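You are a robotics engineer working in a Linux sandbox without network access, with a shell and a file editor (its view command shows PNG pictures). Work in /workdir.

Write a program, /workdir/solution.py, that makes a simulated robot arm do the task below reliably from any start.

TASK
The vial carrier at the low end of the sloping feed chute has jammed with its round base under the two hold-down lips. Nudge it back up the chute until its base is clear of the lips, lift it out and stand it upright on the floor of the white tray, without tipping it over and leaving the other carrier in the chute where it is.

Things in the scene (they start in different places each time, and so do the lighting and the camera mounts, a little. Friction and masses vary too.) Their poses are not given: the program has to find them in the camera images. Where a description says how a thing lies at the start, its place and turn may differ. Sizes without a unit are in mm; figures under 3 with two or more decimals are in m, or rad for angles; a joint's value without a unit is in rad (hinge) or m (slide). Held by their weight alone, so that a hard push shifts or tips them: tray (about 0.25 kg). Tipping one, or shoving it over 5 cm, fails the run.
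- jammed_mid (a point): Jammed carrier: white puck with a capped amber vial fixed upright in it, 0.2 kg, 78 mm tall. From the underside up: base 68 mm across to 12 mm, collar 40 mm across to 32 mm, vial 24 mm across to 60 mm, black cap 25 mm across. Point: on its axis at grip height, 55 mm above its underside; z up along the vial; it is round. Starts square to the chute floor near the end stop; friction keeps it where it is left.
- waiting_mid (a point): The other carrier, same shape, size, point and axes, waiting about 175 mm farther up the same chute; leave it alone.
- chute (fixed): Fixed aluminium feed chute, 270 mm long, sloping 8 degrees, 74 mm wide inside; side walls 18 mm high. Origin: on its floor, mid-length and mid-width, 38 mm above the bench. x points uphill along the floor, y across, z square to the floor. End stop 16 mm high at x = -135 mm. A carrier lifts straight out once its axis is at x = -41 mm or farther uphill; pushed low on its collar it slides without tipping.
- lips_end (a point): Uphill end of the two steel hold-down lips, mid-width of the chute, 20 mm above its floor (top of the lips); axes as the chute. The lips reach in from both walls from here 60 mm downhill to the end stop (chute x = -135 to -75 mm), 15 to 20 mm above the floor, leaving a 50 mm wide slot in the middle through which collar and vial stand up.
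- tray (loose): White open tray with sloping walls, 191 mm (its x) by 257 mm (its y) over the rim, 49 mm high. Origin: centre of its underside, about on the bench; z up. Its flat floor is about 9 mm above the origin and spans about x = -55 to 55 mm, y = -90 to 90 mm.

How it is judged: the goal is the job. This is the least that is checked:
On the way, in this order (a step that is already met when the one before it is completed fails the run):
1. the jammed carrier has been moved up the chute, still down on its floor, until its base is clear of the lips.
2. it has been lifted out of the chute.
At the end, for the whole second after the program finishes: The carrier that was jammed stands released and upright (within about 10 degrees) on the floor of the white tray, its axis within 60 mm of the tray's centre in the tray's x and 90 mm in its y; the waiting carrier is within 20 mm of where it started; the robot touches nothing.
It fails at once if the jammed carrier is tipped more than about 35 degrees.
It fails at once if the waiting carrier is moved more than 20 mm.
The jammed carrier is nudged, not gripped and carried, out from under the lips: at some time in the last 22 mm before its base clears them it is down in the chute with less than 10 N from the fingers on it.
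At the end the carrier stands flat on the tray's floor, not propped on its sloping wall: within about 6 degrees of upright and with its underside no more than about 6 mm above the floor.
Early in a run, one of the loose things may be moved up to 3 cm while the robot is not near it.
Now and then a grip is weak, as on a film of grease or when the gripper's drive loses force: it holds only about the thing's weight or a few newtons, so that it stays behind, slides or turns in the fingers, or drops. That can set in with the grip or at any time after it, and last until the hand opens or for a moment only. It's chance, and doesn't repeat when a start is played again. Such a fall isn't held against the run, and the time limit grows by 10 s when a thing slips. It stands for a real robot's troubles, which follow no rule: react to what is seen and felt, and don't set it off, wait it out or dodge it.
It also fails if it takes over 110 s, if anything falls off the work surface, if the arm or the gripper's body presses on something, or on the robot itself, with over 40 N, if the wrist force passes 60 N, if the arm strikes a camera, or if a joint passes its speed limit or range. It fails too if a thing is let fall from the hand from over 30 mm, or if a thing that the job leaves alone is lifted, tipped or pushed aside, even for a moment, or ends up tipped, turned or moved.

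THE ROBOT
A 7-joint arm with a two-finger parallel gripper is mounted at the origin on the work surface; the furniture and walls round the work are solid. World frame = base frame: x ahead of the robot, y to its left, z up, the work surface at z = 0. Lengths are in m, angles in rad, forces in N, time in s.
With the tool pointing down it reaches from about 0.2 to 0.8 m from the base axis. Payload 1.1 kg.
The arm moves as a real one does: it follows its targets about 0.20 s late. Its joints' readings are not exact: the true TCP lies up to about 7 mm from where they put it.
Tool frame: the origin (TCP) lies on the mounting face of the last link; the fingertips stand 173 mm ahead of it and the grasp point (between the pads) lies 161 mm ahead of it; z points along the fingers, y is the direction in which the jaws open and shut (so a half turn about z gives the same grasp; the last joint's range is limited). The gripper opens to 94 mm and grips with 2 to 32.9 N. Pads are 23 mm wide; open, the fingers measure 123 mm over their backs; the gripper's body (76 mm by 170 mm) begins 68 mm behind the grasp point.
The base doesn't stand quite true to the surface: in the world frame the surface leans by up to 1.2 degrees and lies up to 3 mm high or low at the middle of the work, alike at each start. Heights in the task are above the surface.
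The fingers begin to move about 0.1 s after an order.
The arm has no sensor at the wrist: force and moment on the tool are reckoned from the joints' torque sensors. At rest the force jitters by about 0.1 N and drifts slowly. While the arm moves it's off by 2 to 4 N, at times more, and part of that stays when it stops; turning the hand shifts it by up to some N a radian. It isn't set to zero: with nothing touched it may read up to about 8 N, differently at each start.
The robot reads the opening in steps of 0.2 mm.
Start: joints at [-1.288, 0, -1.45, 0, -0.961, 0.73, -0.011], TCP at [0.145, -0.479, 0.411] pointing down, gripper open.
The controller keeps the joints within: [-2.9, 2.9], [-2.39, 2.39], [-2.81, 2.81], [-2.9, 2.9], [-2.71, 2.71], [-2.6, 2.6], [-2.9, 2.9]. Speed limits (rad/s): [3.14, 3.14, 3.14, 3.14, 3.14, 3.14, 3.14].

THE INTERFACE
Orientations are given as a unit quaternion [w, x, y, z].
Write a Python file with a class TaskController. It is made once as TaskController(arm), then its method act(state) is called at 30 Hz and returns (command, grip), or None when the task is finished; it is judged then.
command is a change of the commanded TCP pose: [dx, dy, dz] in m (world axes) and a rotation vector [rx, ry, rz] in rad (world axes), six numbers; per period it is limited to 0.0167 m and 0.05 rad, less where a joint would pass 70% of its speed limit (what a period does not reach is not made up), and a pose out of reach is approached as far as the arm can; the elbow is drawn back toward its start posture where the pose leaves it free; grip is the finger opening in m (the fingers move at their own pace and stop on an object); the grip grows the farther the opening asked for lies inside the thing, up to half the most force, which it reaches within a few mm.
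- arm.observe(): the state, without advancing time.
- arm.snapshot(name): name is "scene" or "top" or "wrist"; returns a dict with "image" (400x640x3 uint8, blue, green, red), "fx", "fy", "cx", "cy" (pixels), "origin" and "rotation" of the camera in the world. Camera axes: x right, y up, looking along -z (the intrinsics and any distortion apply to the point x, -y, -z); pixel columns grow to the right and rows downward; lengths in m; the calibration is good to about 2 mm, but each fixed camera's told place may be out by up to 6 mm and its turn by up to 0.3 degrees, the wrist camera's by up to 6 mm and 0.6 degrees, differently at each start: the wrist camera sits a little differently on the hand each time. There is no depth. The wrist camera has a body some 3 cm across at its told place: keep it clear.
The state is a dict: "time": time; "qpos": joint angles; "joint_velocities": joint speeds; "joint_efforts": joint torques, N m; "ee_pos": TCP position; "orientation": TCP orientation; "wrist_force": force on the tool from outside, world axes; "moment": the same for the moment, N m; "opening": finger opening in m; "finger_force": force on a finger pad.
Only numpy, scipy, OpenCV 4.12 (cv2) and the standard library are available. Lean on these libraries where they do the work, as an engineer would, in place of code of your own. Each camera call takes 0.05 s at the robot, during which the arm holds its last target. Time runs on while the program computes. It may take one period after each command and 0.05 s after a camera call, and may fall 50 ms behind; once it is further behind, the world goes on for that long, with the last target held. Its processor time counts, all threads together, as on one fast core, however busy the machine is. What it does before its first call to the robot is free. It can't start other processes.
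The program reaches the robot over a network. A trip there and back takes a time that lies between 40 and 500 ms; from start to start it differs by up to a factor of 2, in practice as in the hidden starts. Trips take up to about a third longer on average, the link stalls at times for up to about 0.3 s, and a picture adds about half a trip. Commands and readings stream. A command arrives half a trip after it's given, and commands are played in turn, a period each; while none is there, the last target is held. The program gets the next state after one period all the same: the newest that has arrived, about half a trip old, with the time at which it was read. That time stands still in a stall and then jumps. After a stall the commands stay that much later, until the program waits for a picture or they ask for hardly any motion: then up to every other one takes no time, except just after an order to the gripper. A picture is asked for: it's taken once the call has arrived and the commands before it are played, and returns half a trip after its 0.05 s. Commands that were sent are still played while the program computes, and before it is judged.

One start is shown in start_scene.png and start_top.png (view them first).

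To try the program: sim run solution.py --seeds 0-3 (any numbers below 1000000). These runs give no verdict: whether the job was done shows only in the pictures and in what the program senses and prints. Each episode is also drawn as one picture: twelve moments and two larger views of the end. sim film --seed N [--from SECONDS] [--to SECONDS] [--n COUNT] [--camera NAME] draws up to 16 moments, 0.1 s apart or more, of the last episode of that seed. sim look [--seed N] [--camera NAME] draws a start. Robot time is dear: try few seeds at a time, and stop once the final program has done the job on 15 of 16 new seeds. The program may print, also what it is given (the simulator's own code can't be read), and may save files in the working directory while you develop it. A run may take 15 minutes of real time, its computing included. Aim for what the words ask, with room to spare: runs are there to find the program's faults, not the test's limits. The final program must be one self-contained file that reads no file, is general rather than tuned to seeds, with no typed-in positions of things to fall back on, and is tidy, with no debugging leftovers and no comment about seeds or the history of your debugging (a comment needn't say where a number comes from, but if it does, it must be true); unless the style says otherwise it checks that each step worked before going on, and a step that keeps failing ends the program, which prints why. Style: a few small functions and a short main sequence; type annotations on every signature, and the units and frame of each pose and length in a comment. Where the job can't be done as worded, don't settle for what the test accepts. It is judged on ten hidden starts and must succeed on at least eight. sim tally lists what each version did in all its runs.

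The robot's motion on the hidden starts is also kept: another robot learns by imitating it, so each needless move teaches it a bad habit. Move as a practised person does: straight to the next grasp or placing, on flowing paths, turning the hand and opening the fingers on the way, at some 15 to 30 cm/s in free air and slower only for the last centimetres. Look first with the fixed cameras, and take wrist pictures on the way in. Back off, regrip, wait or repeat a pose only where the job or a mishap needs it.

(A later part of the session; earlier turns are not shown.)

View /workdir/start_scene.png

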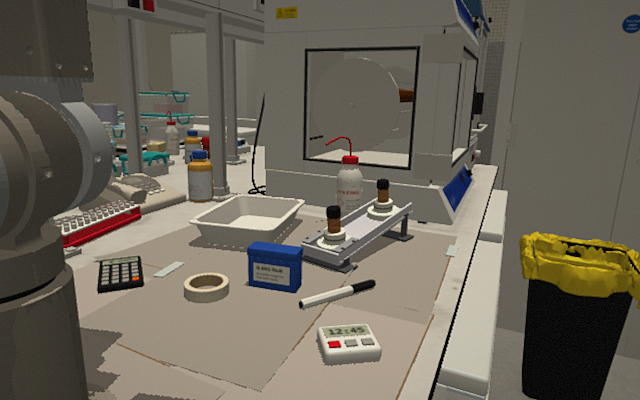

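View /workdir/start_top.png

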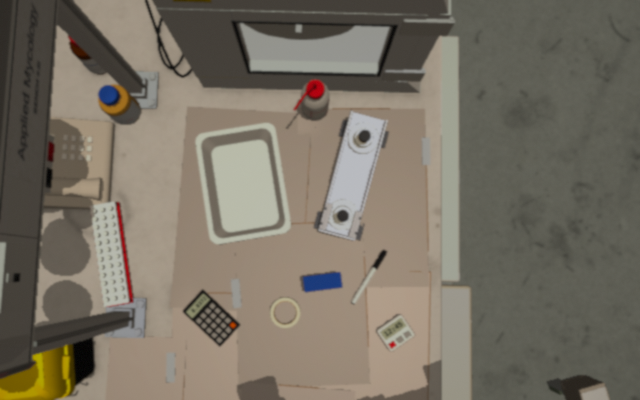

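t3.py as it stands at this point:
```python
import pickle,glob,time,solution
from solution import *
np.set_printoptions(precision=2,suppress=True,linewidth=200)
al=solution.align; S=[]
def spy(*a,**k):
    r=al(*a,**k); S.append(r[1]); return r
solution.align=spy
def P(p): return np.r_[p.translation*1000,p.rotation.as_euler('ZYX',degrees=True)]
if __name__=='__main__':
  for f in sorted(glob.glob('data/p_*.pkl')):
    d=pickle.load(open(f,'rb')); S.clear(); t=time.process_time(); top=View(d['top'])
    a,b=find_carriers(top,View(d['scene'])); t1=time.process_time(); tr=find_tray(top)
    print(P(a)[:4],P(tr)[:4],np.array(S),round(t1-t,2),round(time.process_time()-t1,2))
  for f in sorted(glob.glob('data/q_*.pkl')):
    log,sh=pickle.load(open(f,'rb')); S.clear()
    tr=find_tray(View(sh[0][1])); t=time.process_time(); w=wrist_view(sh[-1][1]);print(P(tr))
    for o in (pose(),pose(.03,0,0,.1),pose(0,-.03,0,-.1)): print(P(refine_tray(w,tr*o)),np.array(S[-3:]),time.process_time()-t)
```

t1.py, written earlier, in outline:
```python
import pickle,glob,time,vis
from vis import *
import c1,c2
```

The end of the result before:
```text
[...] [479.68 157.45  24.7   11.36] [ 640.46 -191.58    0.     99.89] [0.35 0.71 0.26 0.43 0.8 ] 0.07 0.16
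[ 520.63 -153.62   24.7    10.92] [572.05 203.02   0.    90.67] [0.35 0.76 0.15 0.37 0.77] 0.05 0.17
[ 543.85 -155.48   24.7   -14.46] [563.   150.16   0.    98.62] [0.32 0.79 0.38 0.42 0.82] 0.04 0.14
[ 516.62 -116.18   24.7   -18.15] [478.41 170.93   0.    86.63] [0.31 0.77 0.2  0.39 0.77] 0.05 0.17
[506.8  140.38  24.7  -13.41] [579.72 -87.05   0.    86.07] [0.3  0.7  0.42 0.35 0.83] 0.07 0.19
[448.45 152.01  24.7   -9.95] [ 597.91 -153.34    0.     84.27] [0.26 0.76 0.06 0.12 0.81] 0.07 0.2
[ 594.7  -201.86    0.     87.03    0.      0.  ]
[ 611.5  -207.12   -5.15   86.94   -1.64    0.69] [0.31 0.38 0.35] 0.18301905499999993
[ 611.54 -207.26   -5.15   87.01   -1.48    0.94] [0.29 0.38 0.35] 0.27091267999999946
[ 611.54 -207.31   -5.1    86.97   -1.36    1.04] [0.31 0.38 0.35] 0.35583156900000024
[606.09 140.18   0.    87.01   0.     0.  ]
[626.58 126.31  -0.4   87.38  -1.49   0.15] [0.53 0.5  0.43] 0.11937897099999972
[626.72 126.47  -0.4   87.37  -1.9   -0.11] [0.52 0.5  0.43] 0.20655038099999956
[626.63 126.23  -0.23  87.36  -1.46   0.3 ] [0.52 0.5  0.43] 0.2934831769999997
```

```bash
cd /workdir; cat solution.py wrap_tail.py > dev.py; sim run dev.py --seeds 0-2
cat > show.py <<'E'
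import sys
from t3 import *
from t1 import draw
def hand(st): return Pose.from_components(st['ee_pos'],Rotation.from_quat(st['orientation'],scalar_first=True))*TCP_IN_HAND.inv()
def dump(L,k=4):
    for i,(st,tg,g) in list(enumerate(L['states']))[::k]:
        print(i,round(st['time'],2),tg[:3,3]*1000,hand(st).translation*1000,st['wrist_force'],g,round(st['opening']*1000,1),round(st['finger_force'],1))
if __name__=='__main__':
  n=int(sys.argv[1]); rows=[]
  for f in sorted(glob.glob('data/s_*.pkl'))[-n:]:
    L=pickle.load(open(f,'rb')); ims=[s[1]['image'][:,80:560] for s in L['shots'][2:6]]
    rows.append(np.hstack(ims+[ims[0]*0]*(4-len(ims))))
  dump(L)
  cv2.imwrite('pics/z.png',np.vstack(rows))
E
python3 show.py 3
```

View /workdir/pics/z.png

```text
seed 0: ran (14.82 s, 0.28 s of it while the program computed)
  peaks (forces smoothed over 0.04 s; joint_speed as a share of its limit): {'wrist_N': 10.44, 'joint_speed': 0.32}
  printed:
    /workdir/data/s_1799217499.624.pkl [0.25, 0.74, 0.24, 0.31, 0.7, 0.59, 0.62, 0.78, 0.58, 0.59, 0.68, 0.59, 0.63, 0.58, 0.61, 0.45, 0.44, 0.38, 0.58, 0.62]
seed 1: ran (15.15 s, 0.3 s of it while the program computed)
  peaks (forces smoothed over 0.04 s; joint_speed as a share of its limit): {'wrist_N': 2.96, 'joint_speed': 0.22}
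  printed:
    /workdir/data/s_1799217501.405.pkl [0.31, 0.76, 0.34, 0.43, 0.83, 0.76, 0.8, 0.83, 0.5, 0.53, 0.75, 0.76, 0.8, 0.77, 0.8, 0.42, 0.52, 0.45, 0.76, 0.8]
seed 2: ran (14.8 s, 0.34 s of it while the program computed)
  peaks (forces smoothed over 0.04 s; joint_speed as a share of its limit): {'wrist_N': 6.52, 'joint_speed': 0.28}
  printed:
    /workdir/data/s_1799217501.104.pkl [0.3, 0.8, 0.33, 0.21, 0.67, 0.68, 0.74, 0.78, 0.53, 0.56, 0.69, 0.68, 0.73, 0.69, 0.74, 0.49, 0.47, 0.42, 0.69, 0.73]
seed 0 drawn, picture: /workdir/pics/film_22_0.png
seed 1 drawn, picture: /workdir/pics/film_22_1.png
seed 2 drawn, picture: /workdir/pics/film_22_2.png
3 run
0 0.0 [ 144.76 -478.05  237.27] [ 144.71 -478.12  237.28] [ 0.01 -3.7  -1.2 ] 0.06 93.9 0.0
4 1.0 [ 148.39 -472.57  236.44] [ 144.72 -478.11  237.28] [-0.06 -3.68 -1.05] 0.06 93.9 0.0
8 1.07 [ 162.79 -450.87  233.18] [ 144.72 -478.12  237.27] [ 0.01 -3.66 -1.22] 0.06 93.9 0.0
12 1.26 [ 182.89 -420.56  228.63] [ 144.73 -478.12  237.29] [-0.06 -3.54 -1.19] 0.06 85.7 0.0
16 1.4 [ 203.25 -389.86  224.01] [ 145.26 -477.66  238.42] [-0.49 -4.85 -0.32] 0.06 63.0 0.0
20 1.49 [ 223.62 -359.16  219.4 ] [ 149.39 -470.67  237.46] [-0.47 -4.75  0.04] 0.06 60.3 0.0
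24 1.68 [ 243.98 -328.46  214.79] [ 171.   -438.12  232.65] [ 0.29 -3.8  -1.57] 0.06 60.1 0.0
28 1.78 [ 264.34 -297.76  210.17] [ 186.95 -414.7   229.51] [-0.5  -3.55 -1.33] 0.06 59.9 0.0
32 1.93 [ 284.7  -267.06  205.56] [ 209.78 -380.9   224.57] [ 0.76 -3.36 -1.09] 0.06 59.9 0.0
36 2.07 [ 305.07 -236.36  200.95] [ 230.26 -350.51  219.98] [-0.56 -4.84 -2.36] 0.06 59.9 0.0
40 2.17 [ 325.43 -205.66  196.33] [ 246.92 -325.77  216.19] [-0.65 -3.38 -2.37] 0.06 59.9 0.0
44 2.29 [ 345.79 -174.96  191.72] [ 264.88 -299.12  212.11] [-0.32 -2.32 -1.34] 0.06 59.9 0.0
48 2.48 [ 366.15 -144.26  187.11] [ 293.1  -257.24  205.7 ] [-0.4  -3.32 -1.83] 0.06 59.9 0.0
52 2.58 [ 386.52 -113.56  182.5 ] [ 308.53 -234.41  202.24] [-0.31 -2.93 -1.31] 0.06 59.9 0.0
56 2.71 [406.88 -82.86 177.88] [ 328.24 -203.32  197.4 ] [-0.34 -2.41 -0.91] 0.06 59.9 0.0
60 2.87 [427.24 -52.16 173.27] [ 351.34 -166.46  192.36] [-0.31 -3.75 -0.67] 0.06 59.9 0.0
64 3.01 [447.61 -21.46 168.66] [ 373.14 -134.99  190.27] [-0.82 -3.25  0.09] 0.06 59.9 0.0
68 3.09 [467.97   9.24 164.04] [ 385.02 -116.02  186.76] [-1.08 -3.11 -1.94] 0.06 59.9 0.0
72 3.2 [488.29  39.87 159.44] [399.24 -90.29 179.91] [-0.03 -3.81 -0.55] 0.06 59.9 0.0
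76 3.4 [505.01  65.09 155.65] [429.15 -42.95 172.18] [-0.85 -4.08 -0.2 ] 0.06 59.9 0.0
80 3.53 [510.98  74.09 154.3 ] [449.32 -12.84 167.78] [ 0.88 -2.68 -2.38] 0.06 59.9 0.0
84 4.14 [511.2   74.31 154.02] [509.43  72.98 155.52] [-0.43 -2.55 -2.01] 0.06 59.9 0.0
88 4.25 [510.34  70.43 148.88] [510.36  73.6  155.42] [-0.88 -3.11 -2.05] 0.06 59.9 0.0
92 4.41 [507.93  59.59 134.45] [510.98  73.85 155.25] [-1.45 -2.82 -1.95] 0.06 59.9 0.0
96 4.55 [506.02  48.92 116.31] [511.2   73.9  155.04] [-1.43 -2.96 -2.29] 0.06 59.9 0.0
100 4.68 [507.14  45.69  96.28] [512.53  74.02 155.05] [-1.77 -2.28 -1.15] 0.06 59.9 0.0
104 4.82 [509.86  46.43  75.4 ] [511.63  66.71 144.6 ] [ 0.79 -2.26 -0.09] 0.06 60.1 0.0
108 4.92 [512.24  47.21  57.75] [508.71  55.98 130.26] [-0.68 -3.71 -0.89] 0.06 60.1 0.0
112 5.06 [515.04  48.12  48.09] [507.53  48.17 110.69] [-0.66 -2.8  -0.46] 0.06 59.9 0.0
116 5.21 [521.45  50.16  46.17] [509.15  45.84  87.41] [ 0.58 -2.5   0.11] 0.06 59.9 0.0
120 5.35 [530.65  53.11  47.41] [511.11  46.1   67.01] [-0.22 -3.74 -0.33] 0.06 59.9 0.0
124 5.47 [540.6   56.32  48.87] [513.05  46.23  55.23] [-0.78 -3.75 -0.25] 0.06 59.9 0.0
128 5.61 [550.62  59.55  50.35] [514.85  46.25  45.71] [-1.63 -2.84 -1.14] 0.06 59.9 0.0
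132 5.72 [560.65  62.78  51.83] [521.53  47.    44.45] [-1.16 -3.53 -0.69] 0.06 59.9 0.0
136 5.87 [570.61  65.99  53.31] [532.64  51.46  47.36] [-1.71 -4.08 -2.07] 0.06 60.1 0.3
140 5.99 [579.17  68.74  54.57] [542.56  55.96  49.52] [-3.2  -3.48 -1.4 ] 0.06 60.1 0.3
144 6.13 [583.98  70.28  56.11] [553.28  60.53  51.35] [-1.68 -3.11 -2.46] 0.06 60.1 0.3
148 6.28 [582.25  69.72  60.9 ] [564.54  64.83  53.14] [-2.81 -2.82 -2.82] 0.06 60.1 0.3
152 6.41 [576.55  67.9   67.71] [573.42  67.13  54.48] [-2.13 -3.27 -1.48] 0.06 60.1 0.3
156 6.54 [573.63  66.97  71.07] [580.37  69.06  55.78] [-0.03 -3.01 -2.13] 0.06 60.1 0.3
160 6.64 [573.35  66.88  71.38] [582.58  69.66  57.59] [ 0.19 -2.64 -1.7 ] 0.012 60.1 0.3
164 6.8 [573.35  66.88  71.38] [582.05  69.55  61.63] [ 1.2  -2.62 -1.94] 0.012 60.1 0.0
168 6.92 [573.35  66.88  71.38] [580.7   69.49  70.81] [ 1.46 -2.55 -1.55] 0.012 60.1 0.0
172 7.06 [573.35  66.88  71.38] [576.84  69.19  73.32] [ 1.77 -3.57 -1.21] 0.012 55.5 0.0
176 7.19 [573.35  66.88  71.38] [574.35  68.96  72.65] [-1.75 -4.86  0.82] 0.012 31.4 1.1
180 7.77 [573.3   66.86  71.78] [573.17  66.47  72.17] [-0.   -2.72  0.  ] 0.012 23.6 16.4
184 7.89 [572.66  66.65  76.53] [573.11  66.36  72.15] [ 0.04 -2.88 -0.12] 0.012 23.6 16.4
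188 8.07 [570.74  66.02  90.97] [573.11  66.34  72.15] [ 0.13 -2.79 -0.21] 0.012 23.6 16.4
192 8.19 [569.87  61.79 111.32] [572.96  66.31  72.19] [ 0.33 -2.98 -2.04] 0.012 23.6 16.4
196 8.26 [577.91  40.7  126.2 ] [572.51  66.27  72.57] [-0.17 -3.1  -2.78] 0.012 23.6 16.5
200 8.43 [588.34   5.93 131.02] [568.19  65.96  79.11] [-0.27 -2.36 -5.39] 0.012 23.6 16.4
204 8.59 [594.81 -30.27 130.88] [567.86  62.8   99.57] [-0.41 -2.24 -3.32] 0.012 23.6 16.5
208 8.71 [600.79 -66.47 130.28] [572.77  54.15 115.82] [-0.39 -2.35 -2.78] 0.012 23.6 16.4
212 8.87 [ 606.76 -102.59  129.68] [582.82  28.42 132.52] [-1.22 -1.82 -1.78] 0.012 23.6 16.4
216 8.96 [ 611.67 -132.33  129.18] [588.82   7.23 136.3 ] [-1.38 -1.62 -4.  ] 0.012 23.6 16.4
220 9.11 [ 613.42 -142.94  129.01] [595.88 -29.86 136.95] [-1.9  -3.65 -2.81] 0.012 23.6 16.4
224 9.77 [ 613.58 -143.47  128.74] [ 612.76 -142.48  131.72] [-1.41 -2.82 -1.9 ] 0.012 23.6 16.4
228 9.9 [ 615.41 -145.08  122.82] [ 613.13 -143.05  130.84] [-2.22 -3.   -2.54] 0.012 23.6 16.5
232 10.01 [ 620.54 -149.61  106.2 ] [ 613.32 -143.26  130.42] [-2.12 -3.37 -2.87] 0.012 23.6 16.5
236 10.18 [ 626.78 -155.1    86.02] [ 613.54 -143.65  129.73] [-1.37 -3.54 -2.28] 0.012 23.6 16.5
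240 10.3 [ 632.77 -160.39   66.39] [ 614.06 -144.45  126.96] [-1.18 -3.5  -2.69] 0.012 23.6 16.4
244 10.44 [ 636.34 -163.54   52.47] [ 618.36 -147.84  115.27] [-0.6  -3.21 -1.45] 0.012 23.6 16.4
248 10.57 [ 636.93 -164.06   45.81] [ 623.51 -152.69   96.73] [-0.79 -3.57 -3.4 ] 0.012 23.6 16.4
252 10.69 [ 636.93 -164.06   42.67] [ 628.46 -157.28   79.3 ] [-1.31 -3.76 -3.58] 0.012 23.6 16.4
256 10.82 [ 636.93 -164.06   42.15] [ 632.96 -161.58   62.36] [ 0.03 -2.99 -2.96] 0.012 23.6 16.4
260 10.97 [ 636.93 -164.06   42.15] [ 635.85 -163.88   51.48] [-0.7  -3.21 -2.97] 0.012 23.6 16.4
264 11.1 [ 636.93 -164.06   42.15] [ 637.72 -164.65   47.76] [-0.76 -2.88 -3.71] 0.012 23.6 16.4
268 11.19 [ 636.93 -164.06   42.15] [ 638.48 -164.86   46.5 ] [-0.69 -3.41 -3.18] 0.012 23.6 16.4
272 11.37 [ 636.93 -164.06   42.15] [ 638.91 -164.99   45.58] [-0.7  -4.06 -3.35] 0.012 23.6 16.4
276 11.5 [ 636.93 -164.06   42.15] [ 638.97 -165.03   45.26] [-0.62 -4.22 -3.2 ] 0.012 23.6 16.4
280 11.64 [ 636.93 -164.06   42.15] [ 638.84 -165.01   44.86] [-0.34 -4.33 -3.13] 0.012 23.6 16.4
284 11.76 [ 636.93 -164.06   42.15] [ 637.95 -164.8    43.95] [-0.46 -4.18 -3.94] 0.012 23.6 16.4
288 11.89 [ 636.93 -164.06   42.15] [ 637.62 -164.7    43.6 ] [-0.47 -4.82 -3.84] 0.06 23.6 16.4
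292 12.01 [ 636.93 -164.06   42.15] [ 637.74 -164.73   43.51] [-0.59 -5.01 -3.66] 0.06 23.6 16.4
296 12.12 [ 636.93 -164.06   42.15] [ 637.74 -164.73   43.5 ] [-0.61 -5.01 -3.57] 0.06 23.6 16.4
300 12.28 [ 636.93 -164.06   42.15] [ 637.75 -164.74   43.04] [-0.94 -4.71 -1.21] 0.06 32.0 0.0
304 12.38 [ 636.93 -164.06   44.17] [ 637.79 -164.75   43.05] [-0.86 -4.93 -1.06] 0.06 50.8 0.0
308 12.52 [ 636.93 -164.06   56.52] [ 637.49 -164.68   42.99] [-1.1  -4.59 -0.45] 0.06 59.4 0.0
312 12.7 [ 637.05 -163.96   77.21] [ 637.01 -164.54   42.87] [-1.21 -4.15 -0.12] 0.06 59.9 0.0
316 12.83 [ 639.94 -161.7    97.75] [ 636.68 -164.45   42.79] [-0.87 -4.46 -0.46] 0.06 59.9 0.0
320 12.95 [ 647.89 -155.46  116.17] [ 633.86 -163.7    42.55] [-0.7  -4.14 -1.29] 0.06 59.9 0.0
324 13.08 [ 654.83 -150.03  128.9 ] [ 632.26 -163.29   53.2 ] [-0.89 -3.34 -2.58] 0.06 59.9 0.0
328 13.22 [ 656.58 -148.65  132.11] [ 636.24 -164.35   77.05] [-1.48 -3.61 -1.14] 0.06 59.9 0.0
```

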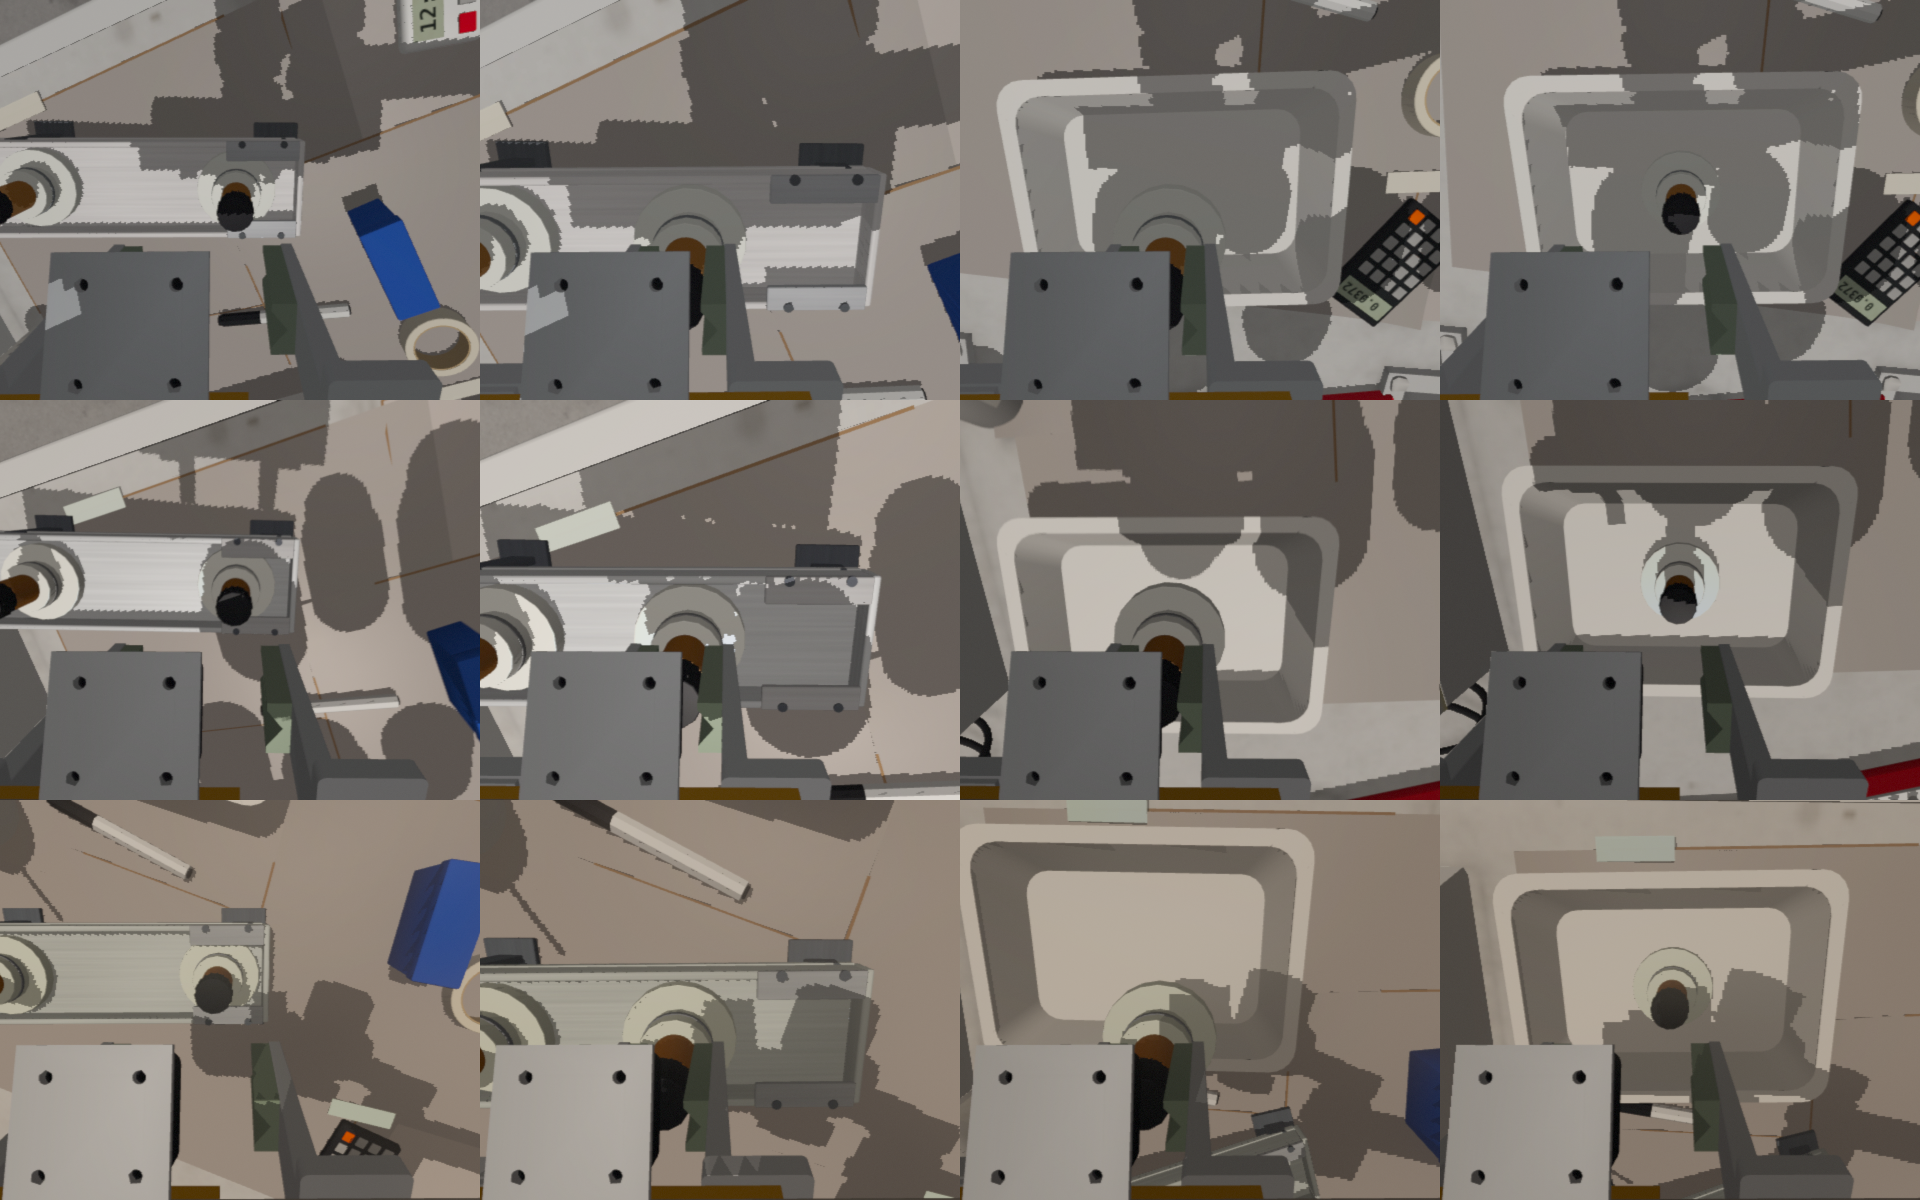

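```bash
cd /workdir; cat > t4.py <<'E'
from show import *
def held_outline():
    near=slice(24,None)
    return np.vstack([outline(circle(*BASE)[near],40),outline(circle(BASE[0],0.001)[near],30),outline(circle(*COLLAR)[near],30,1),outline(circle(*VIAL_FOOT)[28:45],20,-1)])
rows=[]
for f in sorted(glob.glob('data/s_*.pkl')):
    L=pickle.load(open(f,'rb')); sh=L['shots']; tr=find_tray(View(sh[0][1]))
    for k in (4,5):
        w=wrist_view(sh[k][1]); t=refine_tray(w,tr); print(P(t),S[-1])
        for box,pol in ((RIM_OUTER,1),(RIM_INNER,-1),(TRAY_FLOOR,1)):
            print('   ',np.array(max((al(w,outline(rounded_box(box[0]+a,box[1]+b,*box[2:]),150,pol),t,[0]*6,(.001,.001,0,0,0,0))[1],a*1e3,b*1e3) for a in np.arange(-.003,.0031,.001) for b in np.arange(-.003,.0031,.001))),end='')
        print()
        if k==4: im=draw(w,[(tray_outline(),t)],2)[:,160:1120]
    for k in (3,4):
        w=wrist_view(sh[k][1]); raw=View(sh[k][1])
        st=L['states'][0][0]
        if k==3:
            d=pickle.load(open(sorted(glob.glob('data/p_*.pkl'))[0],'rb')); C=hand(d['state']).inv()*View(d['wrist']).camera; print('cam',C.translation,C.rotation.as_quat())
        H=raw.camera*C.inv(); g=H*pose(z=-.055)
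        c,s=al(w,held_outline(),g,(0,.008,.024,0,0,0),(.001,.001,.002,0,0,0))
        print('held',P(H.inv()*c)[:3],s)
    rows.append(np.hstack([im,draw(w,[(held_outline(),c)],6)[900:1700,1200:2100]]))
cv2.imwrite('pics/z.png',np.vstack(rows[::2]))
E
python3 t4.py
```

View /workdir/pics/z.png

```text
[549.03 171.08   0.33  96.67  -0.12   0.13] 0.37568440288616195
    [ 0.46 -1.    0.  ]    [0.44 1.   0.  ]    [ 0.45 -1.   -1.  ]
[549.03 171.14   0.23  96.79  -0.35   0.14] 0.3822810532469195
    [0.47 0.   0.  ]    [0.45 1.   0.  ]    [ 0.43 -1.   -1.  ]
cam [-0.02 -0.08  0.15] [ 0.    0.99  0.14 -0.  ]
held [  0.03   3.3  -44.94] 0.40814771955873297
held [  0.27   3.9  -46.46] 0.39999585495991685
[638.27 181.09  -0.11  85.21  -0.43   0.5 ] 0.4206323159689403
    [0.41 0.   0.  ]    [0.52 1.   0.  ]    [ 0.49 -2.   -1.  ]
[638.79 180.72   0.47  85.3   -0.6    0.62] 0.45568489214667146
    [ 0.46 -1.    0.  ]    [0.6 1.  0. ]    [ 0.58 -2.   -2.  ]
cam [-0.02 -0.08  0.15] [ 0.    0.99  0.14 -0.  ]
held [ -0.85   2.27 -46.2 ] 0.5426823550419443
held [ -1.12   1.78 -44.46] 0.6400533925925
[ 636.88 -163.84   -4.84   91.29   -1.41    0.25] 0.4539501381392259
    [ 0.5 -1.  -1. ]    [0.57 1.   0.  ]    [ 0.56 -2.   -2.  ]
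[ 636.96 -164.1    -4.86   91.26   -0.91    0.44] 0.4554077962089649
    [0.5 0.  0. ]    [0.57 3.   0.  ]    [ 0.59 -1.   -2.  ]
cam [-0.02 -0.08  0.15] [ 0.    0.99  0.14 -0.  ]
held [  0.15   2.23 -43.94] 0.5219557325767037
held [  0.27   1.82 -42.88] 0.5328878545272414
```

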